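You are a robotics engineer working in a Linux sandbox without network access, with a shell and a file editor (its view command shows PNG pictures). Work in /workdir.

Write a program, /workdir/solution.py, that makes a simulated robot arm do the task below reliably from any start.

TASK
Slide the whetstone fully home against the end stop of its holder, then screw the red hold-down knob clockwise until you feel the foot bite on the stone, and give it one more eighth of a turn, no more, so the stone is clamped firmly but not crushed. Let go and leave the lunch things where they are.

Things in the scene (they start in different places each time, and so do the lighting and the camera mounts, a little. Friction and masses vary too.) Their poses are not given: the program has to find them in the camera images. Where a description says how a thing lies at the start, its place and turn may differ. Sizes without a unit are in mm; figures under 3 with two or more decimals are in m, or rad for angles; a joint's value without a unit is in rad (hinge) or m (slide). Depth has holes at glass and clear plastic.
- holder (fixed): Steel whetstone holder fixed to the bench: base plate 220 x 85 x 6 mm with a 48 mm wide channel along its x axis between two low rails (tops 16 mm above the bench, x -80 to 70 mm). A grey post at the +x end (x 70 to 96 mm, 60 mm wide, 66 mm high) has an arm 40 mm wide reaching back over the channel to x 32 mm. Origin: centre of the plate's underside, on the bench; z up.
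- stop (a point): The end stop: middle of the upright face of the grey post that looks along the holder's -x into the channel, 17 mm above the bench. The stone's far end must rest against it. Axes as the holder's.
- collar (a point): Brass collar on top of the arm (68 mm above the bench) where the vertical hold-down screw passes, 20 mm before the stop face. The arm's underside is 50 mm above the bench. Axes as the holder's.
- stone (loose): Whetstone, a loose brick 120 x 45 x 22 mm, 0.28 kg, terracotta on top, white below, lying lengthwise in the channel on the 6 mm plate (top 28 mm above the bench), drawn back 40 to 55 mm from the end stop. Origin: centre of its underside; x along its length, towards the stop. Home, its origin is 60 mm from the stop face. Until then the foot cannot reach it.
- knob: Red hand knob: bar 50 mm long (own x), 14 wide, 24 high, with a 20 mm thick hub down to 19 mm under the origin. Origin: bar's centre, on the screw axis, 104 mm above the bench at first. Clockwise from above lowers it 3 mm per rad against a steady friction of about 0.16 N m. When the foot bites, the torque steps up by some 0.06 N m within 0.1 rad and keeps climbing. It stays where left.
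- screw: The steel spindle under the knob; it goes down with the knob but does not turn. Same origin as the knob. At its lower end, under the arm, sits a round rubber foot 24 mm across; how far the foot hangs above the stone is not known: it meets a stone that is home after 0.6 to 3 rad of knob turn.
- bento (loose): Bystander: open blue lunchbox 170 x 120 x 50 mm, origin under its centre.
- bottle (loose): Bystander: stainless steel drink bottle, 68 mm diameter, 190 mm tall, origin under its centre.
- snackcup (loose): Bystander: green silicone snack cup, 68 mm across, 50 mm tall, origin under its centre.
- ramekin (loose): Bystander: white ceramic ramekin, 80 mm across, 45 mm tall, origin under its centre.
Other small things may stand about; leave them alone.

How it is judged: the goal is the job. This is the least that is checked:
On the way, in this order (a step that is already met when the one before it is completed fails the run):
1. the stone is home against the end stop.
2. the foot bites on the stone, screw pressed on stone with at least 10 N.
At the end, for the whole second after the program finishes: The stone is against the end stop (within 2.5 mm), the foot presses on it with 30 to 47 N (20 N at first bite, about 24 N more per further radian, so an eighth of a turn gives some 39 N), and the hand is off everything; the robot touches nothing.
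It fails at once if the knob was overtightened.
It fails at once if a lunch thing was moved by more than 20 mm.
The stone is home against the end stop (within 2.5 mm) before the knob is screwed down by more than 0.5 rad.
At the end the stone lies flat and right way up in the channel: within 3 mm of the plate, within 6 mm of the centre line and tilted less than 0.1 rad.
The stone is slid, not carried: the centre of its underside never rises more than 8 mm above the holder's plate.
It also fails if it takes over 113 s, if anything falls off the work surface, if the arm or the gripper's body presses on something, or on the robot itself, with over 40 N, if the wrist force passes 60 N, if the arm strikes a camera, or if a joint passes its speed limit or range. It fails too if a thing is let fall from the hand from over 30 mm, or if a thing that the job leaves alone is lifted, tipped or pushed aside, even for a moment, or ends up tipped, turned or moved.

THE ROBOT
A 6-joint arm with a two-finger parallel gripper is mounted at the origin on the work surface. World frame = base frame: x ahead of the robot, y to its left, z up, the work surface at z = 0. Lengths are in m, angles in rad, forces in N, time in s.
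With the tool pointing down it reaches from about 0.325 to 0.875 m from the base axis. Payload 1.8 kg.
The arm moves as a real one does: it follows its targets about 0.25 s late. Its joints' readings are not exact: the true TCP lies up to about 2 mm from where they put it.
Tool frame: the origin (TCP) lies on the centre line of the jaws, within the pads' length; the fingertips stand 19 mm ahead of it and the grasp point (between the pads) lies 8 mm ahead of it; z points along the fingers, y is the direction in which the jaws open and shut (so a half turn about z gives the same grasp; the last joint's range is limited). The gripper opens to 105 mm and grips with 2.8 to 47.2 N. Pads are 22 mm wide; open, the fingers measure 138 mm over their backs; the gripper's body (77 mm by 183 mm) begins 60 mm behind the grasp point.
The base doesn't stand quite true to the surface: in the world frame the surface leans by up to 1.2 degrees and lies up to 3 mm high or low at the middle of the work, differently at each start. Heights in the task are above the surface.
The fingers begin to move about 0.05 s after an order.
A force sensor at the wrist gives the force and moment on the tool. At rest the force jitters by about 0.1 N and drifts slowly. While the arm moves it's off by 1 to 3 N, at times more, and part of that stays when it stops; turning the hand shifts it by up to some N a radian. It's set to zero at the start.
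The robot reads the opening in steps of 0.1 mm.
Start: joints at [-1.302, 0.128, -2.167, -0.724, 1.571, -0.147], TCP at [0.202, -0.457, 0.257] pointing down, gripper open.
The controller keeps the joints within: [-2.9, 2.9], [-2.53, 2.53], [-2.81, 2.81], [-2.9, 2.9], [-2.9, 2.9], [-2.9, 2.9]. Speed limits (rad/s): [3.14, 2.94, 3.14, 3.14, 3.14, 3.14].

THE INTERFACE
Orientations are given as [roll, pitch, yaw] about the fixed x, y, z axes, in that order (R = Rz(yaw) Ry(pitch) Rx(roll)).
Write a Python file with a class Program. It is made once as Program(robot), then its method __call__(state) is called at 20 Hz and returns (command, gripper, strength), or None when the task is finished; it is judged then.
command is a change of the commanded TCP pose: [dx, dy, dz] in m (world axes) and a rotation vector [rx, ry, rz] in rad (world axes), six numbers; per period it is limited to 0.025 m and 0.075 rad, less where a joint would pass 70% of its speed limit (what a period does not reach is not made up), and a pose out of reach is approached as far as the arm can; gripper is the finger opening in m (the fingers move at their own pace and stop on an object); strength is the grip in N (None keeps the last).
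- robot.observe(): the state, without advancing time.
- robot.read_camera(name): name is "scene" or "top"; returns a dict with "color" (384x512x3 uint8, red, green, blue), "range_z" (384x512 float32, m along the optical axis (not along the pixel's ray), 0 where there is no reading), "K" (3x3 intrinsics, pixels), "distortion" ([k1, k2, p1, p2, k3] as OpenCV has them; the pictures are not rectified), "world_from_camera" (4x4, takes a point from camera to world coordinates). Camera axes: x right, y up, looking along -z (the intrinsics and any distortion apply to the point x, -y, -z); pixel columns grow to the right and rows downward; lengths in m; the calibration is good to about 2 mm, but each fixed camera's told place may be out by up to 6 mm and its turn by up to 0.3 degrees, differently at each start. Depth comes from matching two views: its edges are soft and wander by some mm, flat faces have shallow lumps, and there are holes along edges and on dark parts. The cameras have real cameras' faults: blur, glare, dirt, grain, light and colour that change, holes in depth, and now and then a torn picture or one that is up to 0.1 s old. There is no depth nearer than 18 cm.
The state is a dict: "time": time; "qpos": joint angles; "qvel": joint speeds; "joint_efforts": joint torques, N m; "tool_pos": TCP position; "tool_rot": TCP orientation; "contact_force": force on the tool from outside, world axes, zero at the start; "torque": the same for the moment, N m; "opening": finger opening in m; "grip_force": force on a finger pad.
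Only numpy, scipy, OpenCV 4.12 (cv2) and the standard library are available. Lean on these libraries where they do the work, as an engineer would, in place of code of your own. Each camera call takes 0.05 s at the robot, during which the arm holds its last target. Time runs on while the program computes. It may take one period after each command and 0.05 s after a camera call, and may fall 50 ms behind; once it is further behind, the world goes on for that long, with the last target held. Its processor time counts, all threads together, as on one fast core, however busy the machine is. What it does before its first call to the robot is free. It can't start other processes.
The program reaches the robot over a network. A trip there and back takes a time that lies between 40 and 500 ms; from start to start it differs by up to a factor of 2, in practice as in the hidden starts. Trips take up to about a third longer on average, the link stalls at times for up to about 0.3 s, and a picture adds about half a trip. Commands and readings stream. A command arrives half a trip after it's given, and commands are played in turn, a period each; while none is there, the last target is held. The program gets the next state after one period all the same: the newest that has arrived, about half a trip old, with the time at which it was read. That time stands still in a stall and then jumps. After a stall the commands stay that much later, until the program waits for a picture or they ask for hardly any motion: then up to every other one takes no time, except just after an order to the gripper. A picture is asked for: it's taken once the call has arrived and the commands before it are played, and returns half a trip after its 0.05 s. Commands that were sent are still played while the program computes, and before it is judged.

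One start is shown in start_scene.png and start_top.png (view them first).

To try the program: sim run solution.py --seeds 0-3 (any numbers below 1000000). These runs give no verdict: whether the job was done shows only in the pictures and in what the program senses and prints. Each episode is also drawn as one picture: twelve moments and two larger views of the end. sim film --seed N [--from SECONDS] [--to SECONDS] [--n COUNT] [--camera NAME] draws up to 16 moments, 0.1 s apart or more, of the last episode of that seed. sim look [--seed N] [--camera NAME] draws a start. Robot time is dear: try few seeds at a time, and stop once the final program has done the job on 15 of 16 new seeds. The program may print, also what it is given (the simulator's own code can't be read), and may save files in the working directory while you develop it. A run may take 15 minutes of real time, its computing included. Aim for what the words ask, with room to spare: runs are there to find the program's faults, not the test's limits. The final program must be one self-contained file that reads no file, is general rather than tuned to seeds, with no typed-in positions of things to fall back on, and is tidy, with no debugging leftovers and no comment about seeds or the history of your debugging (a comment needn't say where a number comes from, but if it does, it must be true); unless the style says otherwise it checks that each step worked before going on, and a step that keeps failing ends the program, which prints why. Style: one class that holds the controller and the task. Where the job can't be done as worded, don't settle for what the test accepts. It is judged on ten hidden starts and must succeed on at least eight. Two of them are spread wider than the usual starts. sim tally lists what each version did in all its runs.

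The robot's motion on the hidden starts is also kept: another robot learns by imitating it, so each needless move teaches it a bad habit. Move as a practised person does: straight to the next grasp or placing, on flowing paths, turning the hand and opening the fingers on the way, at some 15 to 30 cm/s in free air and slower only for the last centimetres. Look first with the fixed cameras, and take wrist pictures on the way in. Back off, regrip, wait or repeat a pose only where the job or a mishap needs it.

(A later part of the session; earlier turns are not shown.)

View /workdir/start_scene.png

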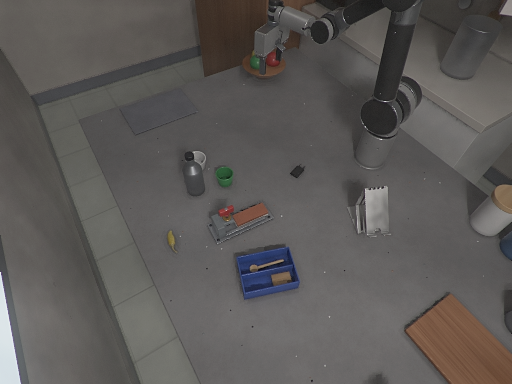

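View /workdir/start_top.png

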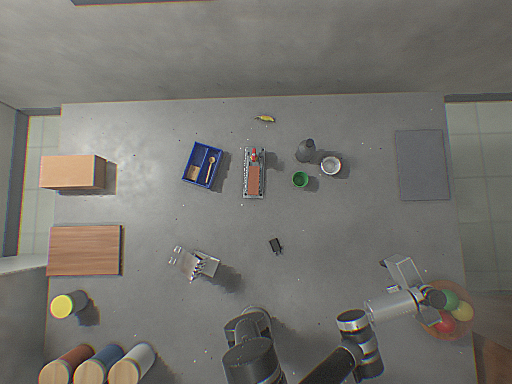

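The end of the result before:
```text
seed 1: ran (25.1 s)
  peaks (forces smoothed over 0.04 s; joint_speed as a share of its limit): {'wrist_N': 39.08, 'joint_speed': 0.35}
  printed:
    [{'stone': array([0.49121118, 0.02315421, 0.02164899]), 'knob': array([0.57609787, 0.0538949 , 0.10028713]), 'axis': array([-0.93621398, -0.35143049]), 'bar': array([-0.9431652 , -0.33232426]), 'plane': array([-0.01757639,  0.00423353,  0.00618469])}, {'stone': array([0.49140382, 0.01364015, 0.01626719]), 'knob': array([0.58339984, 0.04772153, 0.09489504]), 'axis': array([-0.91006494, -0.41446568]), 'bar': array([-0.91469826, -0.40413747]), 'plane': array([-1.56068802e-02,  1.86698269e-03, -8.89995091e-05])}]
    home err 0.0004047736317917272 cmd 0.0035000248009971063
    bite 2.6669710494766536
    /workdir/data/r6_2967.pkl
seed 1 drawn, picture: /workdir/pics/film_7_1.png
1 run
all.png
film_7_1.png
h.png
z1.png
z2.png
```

```bash
cd /workdir; cat > dev/plot.py <<'E'
import numpy as np, pickle, sys, cv2, glob
def load(k):
    d=pickle.load(open(glob.glob('/workdir/data/r%s_*.pkl'%k)[0],'rb'));L=d['log']
    return {k:np.array([l[k] for l in L]) for k in L[0]}
def panel(x,ys,title,w=950,h=250):
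    im=np.full((h,w,3),255,np.uint8);ys=np.array(ys);lo,hi=ys.min(),ys.max()+1e-9
    X=lambda v:(50+(v-x.min())/np.ptp(x)*(w-60));Y=lambda v:(h-20-(v-lo)/(hi-lo)*(h-40))
    def ticks(a,b):
        s=10**np.floor(np.log10((b-a)/5));s*=[m for m in(1,2,5,10) if (b-a)/s/m<12][0];return np.arange(np.ceil(a/s),b/s)*s
    for v in ticks(lo,hi): cv2.line(im,(50,int(Y(v))),(w,int(Y(v))),(225,)*3);cv2.putText(im,'%.3g'%v,(0,int(Y(v))+4),0,.4,(0,0,0))
    for v in ticks(x.min(),x.max()): cv2.line(im,(int(X(v)),0),(int(X(v)),h-20),(225,)*3);cv2.putText(im,'%.3g'%v,(int(X(v))-8,h-5),0,.4,(0,0,0))
    for y,c in zip(ys,[(0,0,220),(0,160,0),(220,0,0),(0,0,0)]): cv2.polylines(im,[np.c_[X(x),Y(y)].astype(np.int32)],False,c,1,cv2.LINE_AA)
    cv2.putText(im,title,(60,14),0,.5,(0,0,0));return im
if __name__=='__main__':
    D=load(sys.argv[1]);t=D['time'];s=t>float(sys.argv[2]) if len(sys.argv)>2 else t>-1
    D={k:v[s] for k,v in D.items()};t=D['time']
    P=[panel(t,D['contact_force'].T,'F'),panel(t,D['torque'].T,'M'),panel(t,[D['torque'][:,2]],'Mz'),panel(t,np.clip((D['cmd']-D['tool_pos']).T*1e3,-8,8),'cmd-pos'),
       panel(t,[D['cyaw'],np.unwrap(D['tool_rot'][:,2]),D['qpos'][:,5]],'yaw,q6'),panel(t,[D['opening']*1e3,D['grip_force'],D['phase']*10],'open,grip'),panel(t,np.clip((D['tool_pos']-D['tool_pos'][-40]).T*1e3,-12,12),'pos'),panel(t,[t-np.arange(len(t))*.05],'clock')]
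    cv2.imwrite('/workdir/pics/plot.png',np.hstack([np.vstack(P[:4]),np.vstack(P[4:])]))
E
python3 dev/plot.py 6
```

View /workdir/pics/plot.png

View /workdir/pics/film_7_1.png

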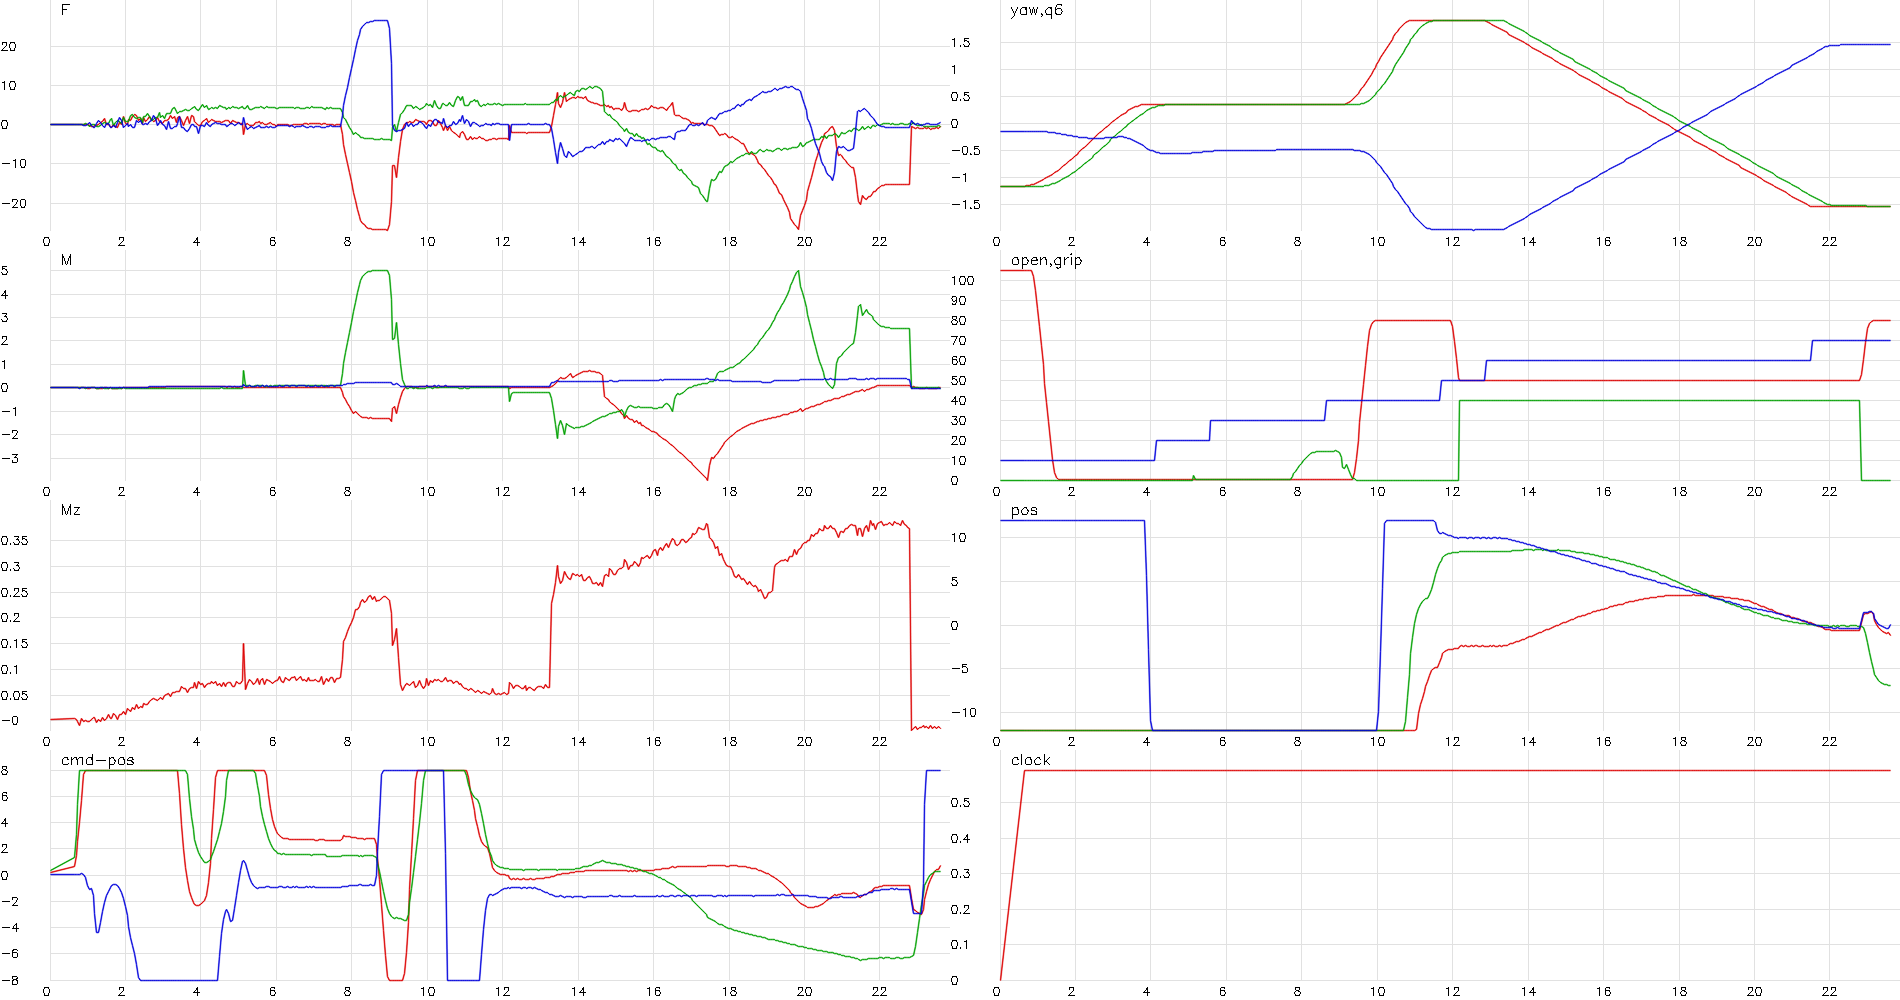

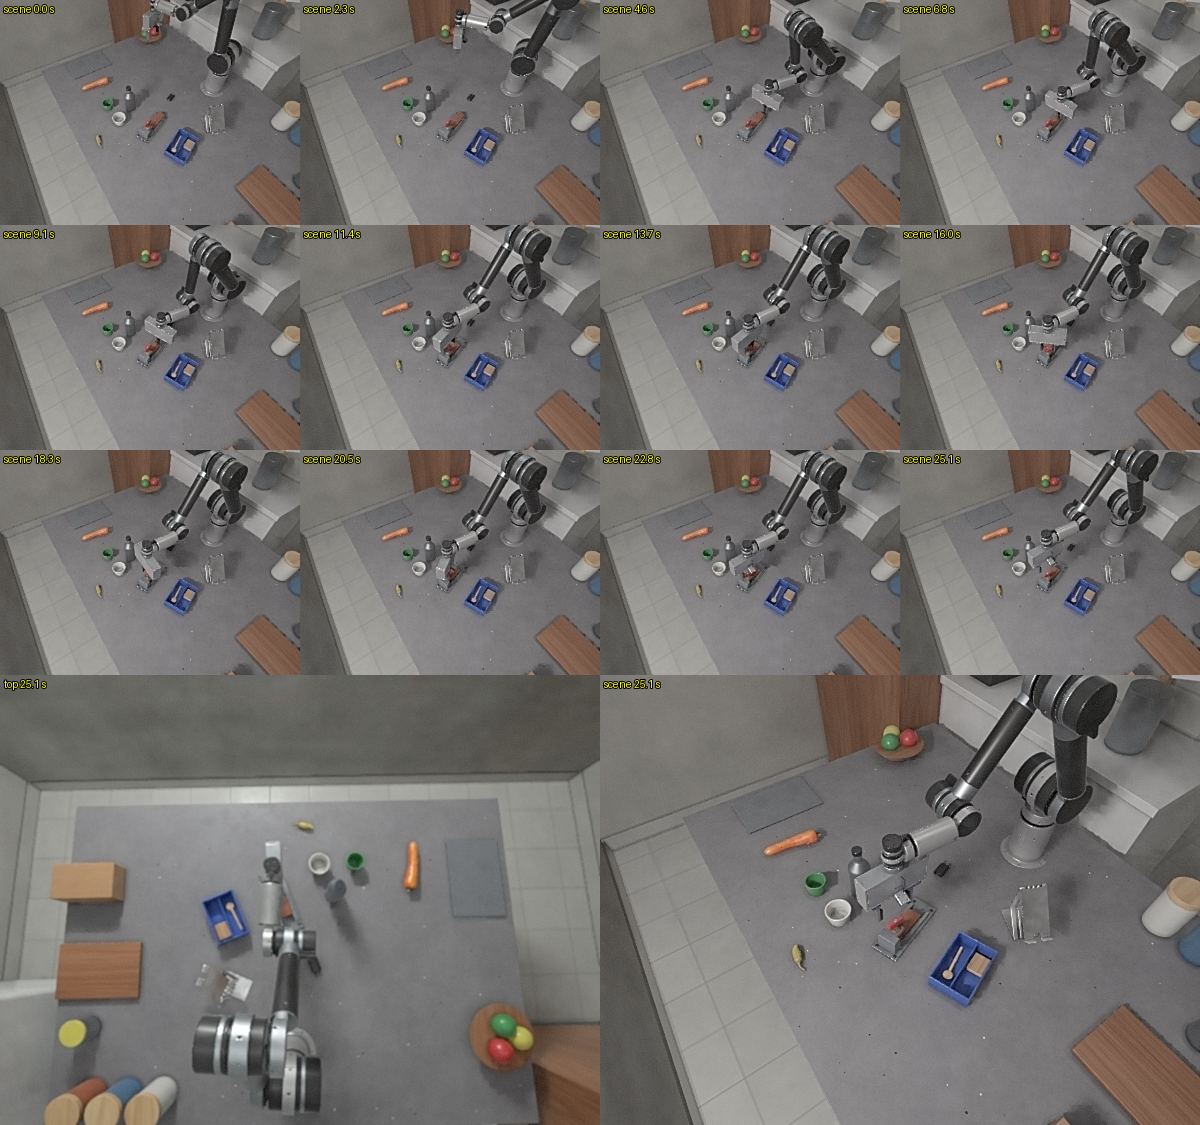

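```bash
cd /workdir; cat > dev/tab.py <<'E'
import sys; sys.path.insert(0,'/workdir/dev')
from plot import *
np.set_printoptions(precision=2,suppress=True,linewidth=220,floatmode='fixed',sign=' ')
D=load(sys.argv[1]);a,b,st=float(sys.argv[2]),float(sys.argv[3]),int(sys.argv[4])
I=np.flatnonzero((D['time']>=a)&(D['time']<=b))[::st];p0=D['tool_pos'][I[0]]
for i in I:
    r=D['tool_rot'][i]
    print('%.2f'%D['time'][i],'cmd',(D['cmd'][i]-p0)*1e3,'pos',(D['tool_pos'][i]-p0)*1e3,'F',D['contact_force'][i],'M',D['torque'][i],'rp',np.array([r[0]%(2*np.pi)-np.pi,r[1]])*1e3,'yaw %.3f %.3f'%(D['cyaw'][i],r[2]),'eff',D['joint_efforts'][i][[0,1,2,5]],'%.1f %.1f'%(D['opening'][i]*1e3,D['grip_force'][i]))
E
python3 dev/tab.py 6 7.5 9.6 2;echo; python3 dev/tab.py 6 11.8 24 4; sim film --seed 1 --from 8.5 --to 12.8 --n 4 --camera scene
```

```text
7.54 cmd [ 2.64  1.43 -0.94] pos [ 0.00  0.00  0.00] F [-0.15  4.19 -0.42] M [ 0.01  0.10  0.07] rp [  8.74  12.16] yaw 0.351 0.351 eff [ 11.45 -40.69  11.44   0.69] 0.5 0.3
7.64 cmd [ 3.20  1.64 -0.95] pos [ 0.56  0.22 -0.01] F [-0.05  4.16 -0.45] M [ 0.01  0.10  0.08] rp [  8.73  12.17] yaw 0.351 0.351 eff [ 11.44 -40.71  11.46   0.69] 0.5 0.3
7.74 cmd [ 3.77  1.85 -0.96] pos [ 1.02  0.39 -0.05] F [-2.57  2.96  2.22] M [-0.18  0.60  0.12] rp [  8.67  12.46] yaw 0.351 0.351 eff [ 11.68 -40.65  12.09   0.73] 0.5 1.8
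7.84 cmd [ 4.05  1.95 -0.96] pos [ 1.09  0.43 -0.10] F [-7.62  1.22  7.30] M [-0.49  1.52  0.16] rp [  8.67  13.24] yaw 0.351 0.351 eff [ 12.82 -39.04  14.01   0.77] 0.5 4.5
7.94 cmd [ 4.05  1.95 -0.96] pos [ 1.13  0.47 -0.13] F [-12.19  -0.70  11.91] M [-0.79  2.37  0.18] rp [  8.84  14.00] yaw 0.351 0.351 eff [ 13.61 -37.72  15.62   0.80] 0.5 7.1
8.04 cmd [ 4.05  1.95 -0.96] pos [ 1.20  0.46 -0.16] F [-17.19  -2.44  16.68] M [-1.09  3.25  0.20] rp [  8.92  14.75] yaw 0.351 0.351 eff [ 14.39 -36.51  17.27   0.81] 0.5 9.7
8.14 cmd [ 4.05  1.95 -0.96] pos [ 1.23  0.49 -0.19] F [-21.56  -2.55  21.47] M [-1.11  4.07  0.22] rp [  8.60  15.72] yaw 0.351 0.350 eff [ 14.40 -35.29  18.77   0.82] 0.5 11.9
8.24 cmd [ 4.05  1.95 -0.96] pos [ 1.26  0.48 -0.21] F [-24.50  -3.27  24.11] M [-1.23  4.59  0.23] rp [  8.25  16.53] yaw 0.351 0.350 eff [ 14.67 -34.42  19.73   0.83] 0.5 13.3
8.34 cmd [ 4.05  1.95 -0.96] pos [ 1.32  0.48 -0.18] F [-25.56  -3.62  25.41] M [-1.27  4.82  0.23] rp [  8.13  16.83] yaw 0.351 0.350 eff [ 14.81 -34.13  20.20   0.85] 0.5 14.0
8.44 cmd [ 4.05  1.95 -0.96] pos [ 1.30  0.50 -0.20] F [-26.43  -3.57  26.12] M [-1.29  4.94  0.24] rp [  8.13  17.05] yaw 0.351 0.350 eff [ 14.87 -34.04  20.44   0.84] 0.5 14.3
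8.54 cmd [ 4.05  1.95 -0.96] pos [ 1.30  0.48 -0.18] F [-26.66  -3.62  26.37] M [-1.29  4.99  0.24] rp [  8.06  17.10] yaw 0.351 0.350 eff [ 14.87 -34.00  20.53   0.84] 0.5 14.5
8.64 cmd [ 3.64  1.79 -0.27] pos [ 1.30  0.49 -0.21] F [-26.78  -3.70  26.56] M [-1.29  5.01  0.23] rp [  8.14  17.17] yaw 0.351 0.350 eff [ 14.89 -33.97  20.57   0.86] 0.5 14.5
8.74 cmd [ 0.95  0.77  4.27] pos [ 1.29  0.49 -0.20] F [-26.78  -3.71  26.61] M [-1.30  5.02  0.23] rp [  8.09  17.19] yaw 0.351 0.350 eff [ 14.89 -33.96  20.59   0.85] 0.5 14.5
8.84 cmd [-2.92 -0.71 10.80] pos [ 1.29  0.53 -0.21] F [-26.79  -3.69  26.65] M [-1.30  5.02  0.24] rp [  8.11  17.19] yaw 0.351 0.350 eff [ 14.91 -33.95  20.59   0.85] 0.5 14.5
8.94 cmd [-6.40 -2.04 16.68] pos [ 1.30  0.49 -0.20] F [-26.85  -3.75  26.61] M [-1.30  5.02  0.24] rp [  8.13  17.17] yaw 0.351 0.350 eff [ 14.80 -34.53  20.44   0.85] 0.5 14.5
9.04 cmd [-7.91 -2.62 19.22] pos [ 1.28  0.51 -0.12] F [-19.69  -4.16  15.67] M [-1.42  3.75  0.21] rp [  8.36  17.64] yaw 0.351 0.350 eff [ 12.90 -42.56  16.63   0.71] 0.5 11.2
9.14 cmd [-7.87 -2.62 21.02] pos [ 1.15  0.67  0.82] F [-10.36  -0.04  -1.42] M [-0.79  2.08  0.16] rp [  9.68  19.00] yaw 0.363 0.350 eff [  7.66 -56.26   5.23   0.20] 0.5 6.0
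9.24 cmd [-7.72 -2.61 26.17] pos [ 1.10  0.67  5.14] F [-8.38  0.43 -1.59] M [-0.73  1.85  0.12] rp [  8.43  16.41] yaw 0.397 0.350 eff [  0.43 -55.09  -0.68  -0.71] 0.5 5.2
9.34 cmd [-7.31 -2.53 34.28] pos [  0.76   0.84  12.43] F [-1.35  3.08 -1.34] M [-0.14  0.35  0.06] rp [ 4.98  8.65] yaw 0.450 0.353 eff [ -6.06 -41.68  -3.26  -0.70] 0.5 0.9
9.44 cmd [-6.40 -2.30 44.97] pos [-0.51  1.20 18.61] F [ 0.65  4.88  0.65] M [ 0.07 -0.02  0.07] rp [ 3.25  3.15] yaw 0.520 0.358 eff [-14.21 -32.38  -4.58  -0.70] 10.9 0.0
9.54 cmd [-4.65 -1.77 57.81] pos [-3.57  0.36 21.11] F [ 0.78  4.76  0.10] M [ 0.05 -0.00  0.07] rp [ 4.97  6.20] yaw 0.604 0.364 eff [-12.06 -40.72  -3.69  -0.75] 28.9 0.0

11.84 cmd [ 0.22  0.73 -1.38] pos [ 0.00  0.00  0.00] F [-3.75  5.06  0.27] M [ 0.05  0.02  0.05] rp [ 14.64 -10.86] yaw 1.922 1.921 eff [ 11.20 -10.33  17.69  -0.68] 80.0 0.0
12.04 cmd [ 0.22  0.73 -1.38] pos [ 0.21  0.22 -0.33] F [-3.46  5.09  0.07] M [ 0.05  0.02  0.05] rp [ 14.42 -10.72] yaw 1.922 1.922 eff [ 11.30 -10.40  17.70  -0.68] 69.6 0.0
12.24 cmd [ 0.22  0.73 -1.38] pos [ 0.54  0.32 -0.40] F [-2.05  5.16  0.15] M [ 0.02 -0.22  0.07] rp [ 13.70 -11.01] yaw 1.922 1.922 eff [ 11.27 -11.47  17.11  -0.64] 49.8 40.0
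12.44 cmd [ 0.22  0.73 -1.38] pos [ 0.53  0.31 -0.41] F [-2.00  5.12  0.08] M [ 0.01 -0.21  0.07] rp [ 13.72 -10.96] yaw 1.922 1.922 eff [ 11.30 -11.22  17.11  -0.65] 49.8 40.0
12.64 cmd [ 0.22  0.73 -1.38] pos [ 0.55  0.31 -0.39] F [-2.16  5.13  0.05] M [ 0.01 -0.20  0.06] rp [ 13.68 -10.98] yaw 1.922 1.922 eff [ 11.27 -11.20  17.11  -0.64] 49.8 40.0
12.84 cmd [ 0.22  0.73 -1.38] pos [ 0.54  0.33 -0.40] F [-2.02  5.21 -0.02] M [ 0.02 -0.21  0.06] rp [ 13.70 -11.00] yaw 1.922 1.922 eff [ 11.29 -11.20  17.12  -0.66] 49.8 40.0
13.04 cmd [ 0.29  0.73 -1.62] pos [ 0.53  0.29 -0.43] F [-2.09  5.19  0.05] M [ 0.01 -0.21  0.07] rp [ 13.75 -10.99] yaw 1.842 1.922 eff [ 11.27 -11.20  17.11  -0.67] 49.8 40.0
13.24 cmd [ 0.35  0.72 -1.86] pos [ 0.55  0.31 -0.39] F [-2.08  5.06  0.11] M [ 0.03 -0.21  0.06] rp [ 13.67 -10.97] yaw 1.762 1.922 eff [ 11.27 -11.01  17.00   0.76] 49.8 40.0
13.44 cmd [ 0.65  0.75 -2.11] pos [ 0.60  0.37 -0.45] F [ 8.10  6.02 -9.86] M [ 0.27 -2.17  0.30] rp [ 14.10 -10.57] yaw 1.682 1.876 eff [ 11.23 -10.46  16.73   1.04] 49.8 40.0
13.64 cmd [ 1.04  0.82 -2.36] pos [ 0.92  0.42 -0.67] F [ 8.28  7.26 -8.00] M [ 0.38 -1.99  0.29] rp [13.51 -9.48] yaw 1.602 1.803 eff [ 11.20 -12.26  16.72   1.04] 49.8 40.0
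13.84 cmd [ 1.45  0.93 -2.60] pos [ 1.26  0.49 -0.92] F [ 6.86  7.67 -8.15] M [ 0.43 -1.69  0.29] rp [14.17 -8.71] yaw 1.522 1.724 eff [ 11.34 -12.73  15.59   1.02] 49.8 40.0
14.04 cmd [ 1.88  1.05 -2.85] pos [ 1.58  0.54 -1.19] F [ 6.86  8.49 -6.80] M [ 0.62 -1.68  0.28] rp [14.86 -7.70] yaw 1.442 1.644 eff [ 11.62 -12.64  15.48   1.02] 49.8 40.0
14.24 cmd [ 2.30  1.20 -3.10] pos [ 1.93  0.52 -1.45] F [ 6.24  9.29 -5.83] M [ 0.72 -1.57  0.28] rp [15.46 -6.52] yaw 1.362 1.564 eff [ 12.03 -12.38  15.58   1.02] 49.8 40.0
14.44 cmd [ 2.67  1.37 -3.34] pos [ 2.31  0.51 -1.71] F [ 5.33  9.62 -6.09] M [ 0.69 -1.40  0.27] rp [15.89 -5.24] yaw 1.282 1.484 eff [ 12.54 -12.09  15.77   1.00] 49.8 40.0
14.64 cmd [ 3.02  1.53 -3.59] pos [ 2.68  0.45 -1.94] F [ 4.85  8.55 -4.36] M [ 0.53 -1.22  0.26] rp [16.19 -3.85] yaw 1.202 1.404 eff [ 12.00 -11.79  15.94   1.00] 49.8 40.0
14.84 cmd [ 3.36  1.43 -3.83] pos [ 2.99  0.48 -2.23] F [ 4.46  2.59 -3.88] M [-0.58 -1.11  0.30] rp [16.38 -1.86] yaw 1.122 1.324 eff [ 12.91 -11.63  15.97   1.01] 49.8 40.0
15.04 cmd [ 3.68  1.27 -4.08] pos [ 3.36  0.43 -2.44] F [ 4.22  0.43 -3.67] M [-0.90 -1.03  0.29] rp [16.30 -0.34] yaw 1.042 1.243 eff [ 13.47 -11.46  16.00   1.01] 49.8 40.0
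15.24 cmd [ 4.01  1.02 -4.32] pos [ 3.66  0.30 -2.68] F [ 5.72 -1.77 -4.75] M [-1.30 -1.24  0.31] rp [ 15.47   0.88] yaw 0.962 1.163 eff [ 13.35 -11.71  17.35   1.02] 49.8 40.0
15.44 cmd [ 4.30  0.73 -4.57] pos [ 3.99  0.19 -2.95] F [ 3.55 -2.27 -3.59] M [-1.33 -0.81  0.30] rp [ 14.99   2.69] yaw 0.882 1.083 eff [ 12.92 -11.77  16.68   1.01] 49.8 40.0
15.64 cmd [ 4.59  0.41 -4.82] pos [ 4.28  0.01 -3.21] F [ 3.49 -3.07 -4.13] M [-1.46 -0.83  0.31] rp [ 14.42   4.52] yaw 0.802 1.004 eff [ 12.23 -11.72  16.53   1.01] 49.8 40.0
15.84 cmd [ 4.90  0.04 -5.06] pos [ 4.58 -0.15 -3.43] F [ 3.97 -4.96 -3.82] M [-1.75 -0.84  0.32] rp [ 13.63   6.18] yaw 0.722 0.924 eff [ 11.35 -11.61  16.38   1.01] 49.8 40.0
16.04 cmd [ 5.22 -0.39 -5.31] pos [ 4.83 -0.35 -3.70] F [ 4.41 -5.92 -3.84] M [-1.90 -0.87  0.33] rp [ 12.63   8.03] yaw 0.642 0.845 eff [ 10.38 -11.52  16.22   1.02] 49.8 40.0
16.24 cmd [ 5.54 -0.86 -5.56] pos [ 5.08 -0.54 -3.96] F [ 4.46 -6.62 -3.17] M [-2.15 -0.82  0.33] rp [ 11.33   9.75] yaw 0.562 0.765 eff [  9.27 -11.34  16.12   1.02] 49.8 40.0
16.44 cmd [ 5.86 -1.40 -5.80] pos [ 5.28 -0.77 -4.21] F [ 4.81 -9.00 -3.02] M [-2.41 -0.84  0.35] rp [  9.40  10.85] yaw 0.482 0.686 eff [  7.91 -11.42  17.35   1.03] 49.8 40.0
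16.64 cmd [ 6.13 -2.02 -6.05] pos [ 5.51 -1.02 -4.48] F [  2.23 -11.08  -1.68] M [-2.66 -0.26  0.34] rp [  7.58  12.15] yaw 0.402 0.606 eff [  6.44 -11.30  17.16   1.04] 49.8 40.0
16.84 cmd [ 6.36 -2.71 -6.30] pos [ 5.73 -1.30 -4.70] F [  1.64 -12.83  -1.55] M [-2.96 -0.11  0.35] rp [  5.67  13.39] yaw 0.322 0.527 eff [  4.73 -10.97  17.31   1.04] 49.8 40.0
17.04 cmd [ 6.54 -3.49 -6.54] pos [ 5.89 -1.54 -4.96] F [  0.51 -15.14  -0.17] M [-3.27  0.06  0.36] rp [  3.62  14.52] yaw 0.242 0.448 eff [  2.79 -10.62  17.42   1.05] 49.8 40.0
17.24 cmd [ 6.69 -4.35 -6.79] pos [ 6.05 -1.82 -5.21] F [  0.24 -17.46  -0.01] M [-3.59  0.16  0.37] rp [  1.38  15.43] yaw 0.162 0.369 eff [  0.56 -10.34  17.39   1.06] 49.8 40.0
17.44 cmd [ 6.84 -5.32 -7.03] pos [ 6.15 -2.12 -5.46] F [ -0.03 -19.63   1.17] M [-3.93  0.19  0.38] rp [-1.00 16.14] yaw 0.082 0.290 eff [ -1.95 -10.08  17.24   1.06] 49.8 40.0
17.64 cmd [ 6.97 -6.11 -7.28] pos [ 6.27 -2.58 -5.65] F [ -1.35 -13.89   1.25] M [-2.88  0.39  0.33] rp [-1.66 15.96] yaw 0.002 0.210 eff [-1.92 -9.66 17.33  1.04] 49.8 40.0
17.84 cmd [ 7.02 -6.80 -7.52] pos [ 6.32 -2.94 -5.91] F [ -2.53 -11.24   3.03] M [-2.43  0.71  0.31] rp [-2.61 15.63] yaw -0.078 0.131 eff [-3.38 -9.58 17.70  1.02] 49.8 40.0
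18.04 cmd [ 7.05 -7.42 -7.76] pos [ 6.33 -3.33 -6.19] F [-3.32 -9.38  3.66] M [-2.08  0.85  0.30] rp [-3.61 15.50] yaw -0.158 0.052 eff [-4.53 -9.30 17.95  1.02] 49.8 40.0
18.24 cmd [ 7.04 -7.98 -8.00] pos [ 6.36 -3.69 -6.45] F [-4.14 -8.29  5.08] M [-1.83  1.04  0.29] rp [-4.66 15.31] yaw -0.238 -0.028 eff [-5.39 -9.07 18.00  1.01] 49.8 40.0
18.44 cmd [ 6.99 -8.51 -8.24] pos [ 6.33 -4.06 -6.69] F [-5.93 -7.45  5.90] M [-1.63  1.31  0.27] rp [-5.78 15.13] yaw -0.318 -0.107 eff [-6.04 -8.83 17.91  1.00] 49.8 40.0
18.64 cmd [ 6.84 -9.01 -8.48] pos [ 6.36 -4.43 -6.87] F [-7.68 -7.34  6.86] M [-1.50  1.65  0.26] rp [-6.91 14.77] yaw -0.398 -0.187 eff [-6.56 -8.59 17.68  0.99] 49.8 40.0
18.84 cmd [ 6.61 -9.49 -8.72] pos [ 6.26 -4.79 -7.19] F [-10.18  -6.43   7.84] M [-1.39  2.06  0.26] rp [-8.16 14.70] yaw -0.478 -0.267 eff [-7.01 -8.41 17.25  0.99] 49.8 40.0
19.04 cmd [ 6.27 -9.96 -8.96] pos [ 6.19 -5.08 -7.42] F [-13.00  -6.67   8.38] M [-1.31  2.51  0.25] rp [-9.36 14.41] yaw -0.558 -0.347 eff [-7.42 -8.36 16.43  0.99] 49.8 40.0
19.24 cmd [  5.83 -10.43  -9.19] pos [ 6.09 -5.44 -7.65] F [-15.17  -6.31   9.20] M [-1.25  3.05  0.30] rp [-10.58  14.11] yaw -0.638 -0.426 eff [-7.83 -8.43 15.22  1.07] 49.8 40.0
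19.44 cmd [  5.27 -10.89  -9.42] pos [ 5.97 -5.76 -7.91] F [-18.98  -6.21   9.58] M [-1.15  3.66  0.31] rp [-11.90  13.76] yaw -0.718 -0.506 eff [-8.26 -8.87 13.53  1.09] 49.8 40.0
19.64 cmd [  4.54 -11.35  -9.65] pos [ 5.86 -6.09 -8.11] F [-23.80  -6.12   9.80] M [-1.07  4.36  0.32] rp [-13.18  13.18] yaw -0.798 -0.586 eff [-8.75 -9.56 11.31  1.12] 49.8 40.0
19.84 cmd [  3.65 -11.79  -9.88] pos [ 5.70 -6.35 -8.35] F [-26.68  -5.61   9.00] M [-0.97  5.01  0.33] rp [-14.48  12.60] yaw -0.878 -0.665 eff [ -9.25 -10.57   9.49   1.14] 49.8 40.0
20.04 cmd [  2.95 -12.20 -10.11] pos [ 5.37 -6.66 -8.51] F [-19.10  -4.60   3.65] M [-0.90  3.45  0.35] rp [-14.59  11.51] yaw -0.958 -0.745 eff [ -9.24 -11.66   8.44   1.16] 49.8 40.0
20.24 cmd [  2.52 -12.57 -10.34] pos [ 5.00 -6.92 -8.70] F [-11.32  -3.79  -2.91] M [-0.78  2.08  0.36] rp [-14.61  10.27] yaw -1.038 -0.825 eff [ -9.49 -13.40   7.17   1.15] 49.8 40.0
20.44 cmd [  2.39 -12.93 -10.58] pos [ 4.66 -7.17 -8.86] F [-4.43 -2.95 -9.44] M [-0.66  0.89  0.37] rp [-14.54   9.08] yaw -1.118 -0.905 eff [ -9.72 -14.60   6.12   1.15] 49.8 40.0
20.64 cmd [  2.46 -13.26 -10.82] pos [ 4.29 -7.38 -9.06] F [ -1.48  -2.77 -12.90] M [-0.55  0.15  0.37] rp [-14.85   8.21] yaw -1.198 -0.985 eff [-10.01 -14.73   5.59   1.17] 49.8 40.0
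20.84 cmd [  2.53 -13.58 -11.07] pos [ 4.05 -7.57 -9.38] F [-5.63 -2.59 -6.88] M [-0.44  1.02  0.37] rp [-15.38   7.30] yaw -1.278 -1.064 eff [-10.50 -16.50   5.75   1.16] 49.8 40.0
21.04 cmd [  2.36 -13.89 -11.30] pos [ 3.76 -7.76 -9.62] F [-8.55 -2.17 -5.59] M [-0.36  1.49  0.37] rp [-16.33   6.27] yaw -1.358 -1.144 eff [-10.90 -13.85   6.58   1.18] 49.8 40.0
21.24 cmd [  2.11 -14.17 -11.54] pos [ 3.48 -7.89 -9.82] F [-10.87  -1.72  -6.32] M [-0.24  1.84  0.38] rp [-17.31   5.31] yaw -1.438 -1.224 eff [-11.39 -11.97   7.57   1.19] 49.8 40.0
21.44 cmd [  1.64 -14.43 -11.77] pos [  3.25  -7.99 -10.17] F [-19.53  -1.52   3.50] M [-0.14  3.45  0.37] rp [-18.37   4.14] yaw -1.518 -1.303 eff [-12.04 -12.36   7.18   1.20] 49.8 40.0
21.64 cmd [  1.47 -14.49 -11.81] pos [  2.94  -8.06 -10.36] F [-18.98  -0.82   3.66] M [-0.08  3.34  0.38] rp [-18.99   3.25] yaw -1.530 -1.383 eff [-12.17 -11.58   7.79   1.22] 49.8 40.0
21.84 cmd [  1.47 -14.49 -11.81] pos [  2.52  -8.14 -10.61] F [-17.15  -0.32   1.59] M [ 0.03  2.93  0.38] rp [-19.18   2.20] yaw -1.530 -1.462 eff [-12.64 -11.70   7.96   1.19] 49.8 40.0
22.04 cmd [  1.47 -14.49 -11.81] pos [  2.34  -8.18 -10.68] F [-15.57   0.04  -0.45] M [ 0.09  2.62  0.39] rp [-19.04   1.64] yaw -1.530 -1.503 eff [-12.80 -11.95   7.72   1.15] 49.8 40.0
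22.24 cmd [  1.47 -14.49 -11.81] pos [  2.30  -8.18 -10.71] F [-15.24   0.17  -0.72] M [ 0.10  2.56  0.39] rp [-19.07   1.52] yaw -1.530 -1.513 eff [-12.83 -11.99   7.66   1.12] 49.8 40.0
22.44 cmd [  1.47 -14.49 -11.81] pos [  2.26  -8.19 -10.75] F [-15.16   0.15  -0.74] M [ 0.11  2.55  0.38] rp [-19.13   1.51] yaw -1.530 -1.515 eff [-12.84 -12.00   7.65   1.13] 49.8 40.0
22.64 cmd [  1.47 -14.49 -11.81] pos [  2.28  -8.17 -10.72] F [-15.31   0.14  -0.73] M [ 0.10  2.55  0.38] rp [-19.07   1.54] yaw -1.530 -1.515 eff [-12.84 -12.01   7.65   1.12] 49.8 40.0
22.84 cmd [  1.47 -14.49 -11.81] pos [ 3.24 -8.26 -9.79] F [-0.44  0.00  1.02] M [-0.00 -0.03 -0.02] rp [-15.39   1.08] yaw -1.530 -1.517 eff [-12.84 -12.01   7.66   0.65] 52.9 0.0
23.04 cmd [  1.47 -14.49 -11.81] pos [  4.39 -11.20  -8.85] F [-0.95 -0.33 -0.00] M [-0.01 -0.00 -0.01] rp [-10.56   0.58] yaw -1.530 -1.523 eff [-11.51 -12.54   0.88   0.68] 78.6 0.0
23.24 cmd [  1.73 -14.54   3.75] pos [  2.96 -14.07 -10.01] F [-0.87 -0.42  0.20] M [-0.01  0.01 -0.01] rp [-13.82   1.64] yaw -1.530 -1.528 eff [-11.15 -13.11   1.07   0.68] 79.9 0.0
23.44 cmd [  2.34 -14.65  40.61] pos [  2.09 -14.89 -10.68] F [-0.90 -0.46 -0.01] M [-0.01  0.01 -0.01] rp [-15.77   1.84] yaw -1.530 -1.530 eff [-11.31 -15.18   0.90   0.69] 80.0 0.0
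picture: /workdir/pics/part_0_1.png
```

```bash
cd /workdir; python3 dev/tab.py 6 4.2 5.9 1 | cut -c1-125,200-; cat > dev/a.py <<'E'
import sys; sys.path.insert(0,'/workdir/dev')
from plot import *
D=load(6);s=(D['time']>13.5)&(D['time']<22)
y=np.unwrap(D['tool_rot'][:,2])[s];th=1.922-y;M=D['torque'][s];F=D['contact_force'][s]
n=np.array([.0166,-.003,1]);Mz=M@n
mx=M[:,0]*np.cos(y)+M[:,1]*np.sin(y);my=-M[:,0]*np.sin(y)+M[:,1]*np.cos(y)
b=th>2.31
A=np.c_[np.ones_like(th),th,mx,my,F[:,2],b,b*(th-2.31)];c=np.linalg.lstsq(A,Mz,rcond=None)[0];print(c,np.std(A@c-Mz))
cv2.imwrite('pics/plot.png',panel(th,[Mz,Mz-A[:,2:5]@c[2:5]],'Mz',1400,500))
E
python3 dev/a.py; sim look --seed 1 --camera scene; sim film --seed 1 --from 9 --to 9.1 --n 1 --camera scene
```

View /workdir/pics/plot.png

View /workdir/pics/part_0_1.png

```text
4.24 cmd [  0.91   1.15 -23.26] pos [ 0.00  0.00  0.00] F [ 0.96  4.17 -0.48] M [ 0.04 -0.03  0.07] rp [  3.85  13.69] yaw 0.
4.29 cmd [  2.11   1.59 -23.28] pos [-0.69  0.19 -4.76] F [ 1.20  4.48  0.12] M [ 0.05 -0.02  0.08] rp [  4.58  14.78] yaw 0.
4.34 cmd [  3.58   2.13 -23.31] pos [-1.41  0.34 -8.86] F [ 1.06  4.18  0.24] M [ 0.04 -0.02  0.07] rp [  5.37  15.89] yaw 0.
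4.39 cmd [  5.31   2.76 -23.33] pos [ -2.10   0.51 -12.31] F [ 0.67  4.33  0.54] M [ 0.04 -0.01  0.08] rp [  6.22  16.95] yaw
4.44 cmd [  7.27   3.48 -23.36] pos [ -2.52   0.75 -14.97] F [ 0.79  4.14  0.19] M [ 0.04 -0.01  0.07] rp [  7.12  16.86] yaw
4.49 cmd [  9.43   4.27 -23.40] pos [ -3.00   0.98 -17.17] F [ 0.87  4.77  0.21] M [ 0.04 -0.03  0.07] rp [  8.14  17.17] yaw
4.54 cmd [ 11.76   5.12 -23.43] pos [ -3.46   1.19 -18.96] F [ 0.54  4.53  0.03] M [ 0.06  0.03  0.07] rp [  9.20  18.00] yaw
4.59 cmd [ 14.24   6.03 -23.47] pos [ -2.93   1.17 -20.11] F [ 0.75  4.25  0.04] M [ 0.04 -0.01  0.07] rp [  9.36  17.52] yaw
4.64 cmd [ 16.84   6.99 -23.51] pos [ -1.80   0.99 -20.72] F [ 1.16  4.26  0.11] M [ 0.04 -0.01  0.07] rp [  8.94  16.17] yaw
4.69 cmd [ 19.54   7.97 -23.55] pos [ -0.38   0.76 -20.95] F [ 1.03  3.80 -0.50] M [ 0.03 -0.01  0.07] rp [  8.14  14.39] yaw
4.74 cmd [ 22.30   8.99 -23.59] pos [  1.54   0.76 -20.67] F [ 1.16  4.42 -0.11] M [ 0.04 -0.01  0.07] rp [  6.48  11.25] yaw
4.79 cmd [ 25.10  10.01 -23.64] pos [  3.84   0.99 -20.11] F [ 0.31  4.22  0.16] M [ 0.04 -0.01  0.07] rp [ 4.25  7.30] yaw 0
4.84 cmd [ 27.92  11.05 -23.68] pos [  5.74   1.47 -20.20] F [ 1.02  4.51  0.33] M [ 0.04 -0.02  0.07] rp [ 3.55  5.87] yaw 0
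4.89 cmd [ 30.72  12.07 -23.73] pos [  7.00   2.24 -21.16] F [ 0.83  4.26 -0.16] M [ 0.04 -0.01  0.07] rp [ 5.06  8.07] yaw 0
4.94 cmd [ 33.48  13.08 -23.77] pos [  8.30   3.10 -22.22] F [ 0.66  4.25  0.12] M [ 0.03 -0.01  0.08] rp [  6.75  10.63] yaw
4.99 cmd [ 36.17  14.07 -23.81] pos [  9.88   4.02 -23.24] F [ 0.42  4.04  0.41] M [ 0.03 -0.01  0.07] rp [  8.18  12.84] yaw
5.04 cmd [ 38.77  15.03 -23.85] pos [ 11.64   4.94 -24.23] F [ 0.34  4.48  0.12] M [ 0.04 -0.02  0.07] rp [  9.45  14.95] yaw
5.09 cmd [ 41.25  15.93 -23.89] pos [ 13.66   5.93 -24.95] F [ 0.38  4.53 -0.02] M [ 0.04 -0.01  0.08] rp [ 10.46  16.54] yaw
5.14 cmd [ 43.59  16.79 -23.92] pos [ 16.13   6.83 -25.06] F [-2.59  4.09  1.88] M [-0.00  0.73  0.15] rp [ 10.53  16.93] yaw
5.19 cmd [ 45.75  17.58 -23.96] pos [ 18.83   7.79 -24.87] F [ 0.10  4.19 -0.16] M [ 0.02  0.09  0.06] rp [ 10.48  16.64] yaw
5.24 cmd [ 47.70  18.30 -23.99] pos [ 21.85   8.72 -24.36] F [ 0.38  4.88 -1.15] M [ 0.00  0.09  0.07] rp [  9.79  15.55] yaw
5.29 cmd [ 49.43  18.93 -24.01] pos [ 24.93   9.63 -23.84] F [-0.18  3.86 -0.68] M [ 0.01  0.08  0.08] rp [  9.00  14.42] yaw
5.34 cmd [ 50.91  19.47 -24.04] pos [ 27.92  10.58 -23.45] F [-0.18  3.91 -0.56] M [ 0.02  0.08  0.08] rp [  8.46  13.57] yaw
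5.39 cmd [ 52.10  19.91 -24.06] pos [ 30.80  11.56 -23.23] F [-0.28  4.13 -1.11] M [ 0.02  0.08  0.07] rp [  8.14  13.07] yaw
5.44 cmd [ 52.99  20.24 -24.07] pos [ 33.56  12.51 -23.12] F [ 0.41  4.25 -0.71] M [ 0.01  0.09  0.08] rp [  7.94  12.83] yaw
5.49 cmd [ 53.54  20.44 -24.08] pos [ 36.24  13.60 -23.08] F [ 0.42  4.38 -0.57] M [ 0.02  0.08  0.08] rp [  8.50  12.31] yaw
5.54 cmd [ 53.73  20.51 -24.08] pos [ 38.75  14.52 -23.10] F [ 0.79  4.29 -0.14] M [ 0.02  0.09  0.07] rp [  8.45  12.36] yaw
5.59 cmd [ 54.01  20.61 -24.09] pos [ 41.16  15.41 -23.11] F [ 0.40  4.64 -0.71] M [ 0.01  0.09  0.08] rp [  8.41  12.32] yaw
5.64 cmd [ 54.29  20.71 -24.09] pos [ 43.37  16.22 -23.16] F [ 0.63  4.42 -0.78] M [ 0.01  0.08  0.08] rp [  8.41  12.45] yaw
5.69 cmd [ 54.58  20.82 -24.09] pos [ 45.45  16.98 -23.17] F [ 0.08  4.19 -0.85] M [ 0.03  0.08  0.07] rp [  8.36  12.41] yaw
5.74 cmd [ 54.86  20.92 -24.10] pos [ 47.31  17.62 -23.19] F [ 0.08  4.65 -0.59] M [ 0.02  0.08  0.08] rp [  8.35  12.41] yaw
5.79 cmd [ 55.14  21.02 -24.10] pos [ 48.98  18.23 -23.19] F [ 0.25  4.36 -0.78] M [ 0.02  0.07  0.08] rp [  8.27  12.39] yaw
5.84 cmd [ 55.42  21.13 -24.11] pos [ 50.38  18.75 -23.16] F [ 0.46  4.27 -0.52] M [ 0.03  0.08  0.08] rp [  8.23  12.28] yaw
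5.89 cmd [ 55.70  21.23 -24.11] pos [ 51.46  19.14 -23.18] F [ 0.10  4.36 -0.86] M [ 0.01  0.07  0.07] rp [  8.21  12.31] yaw
[ 0.21236565  0.00634362 -0.02712859  0.00088621 -0.00616352  0.02279304
  0.03863858] 0.006926708701501812
picture: /workdir/pics/look_1.png
picture: /workdir/pics/part_1_1.png
```

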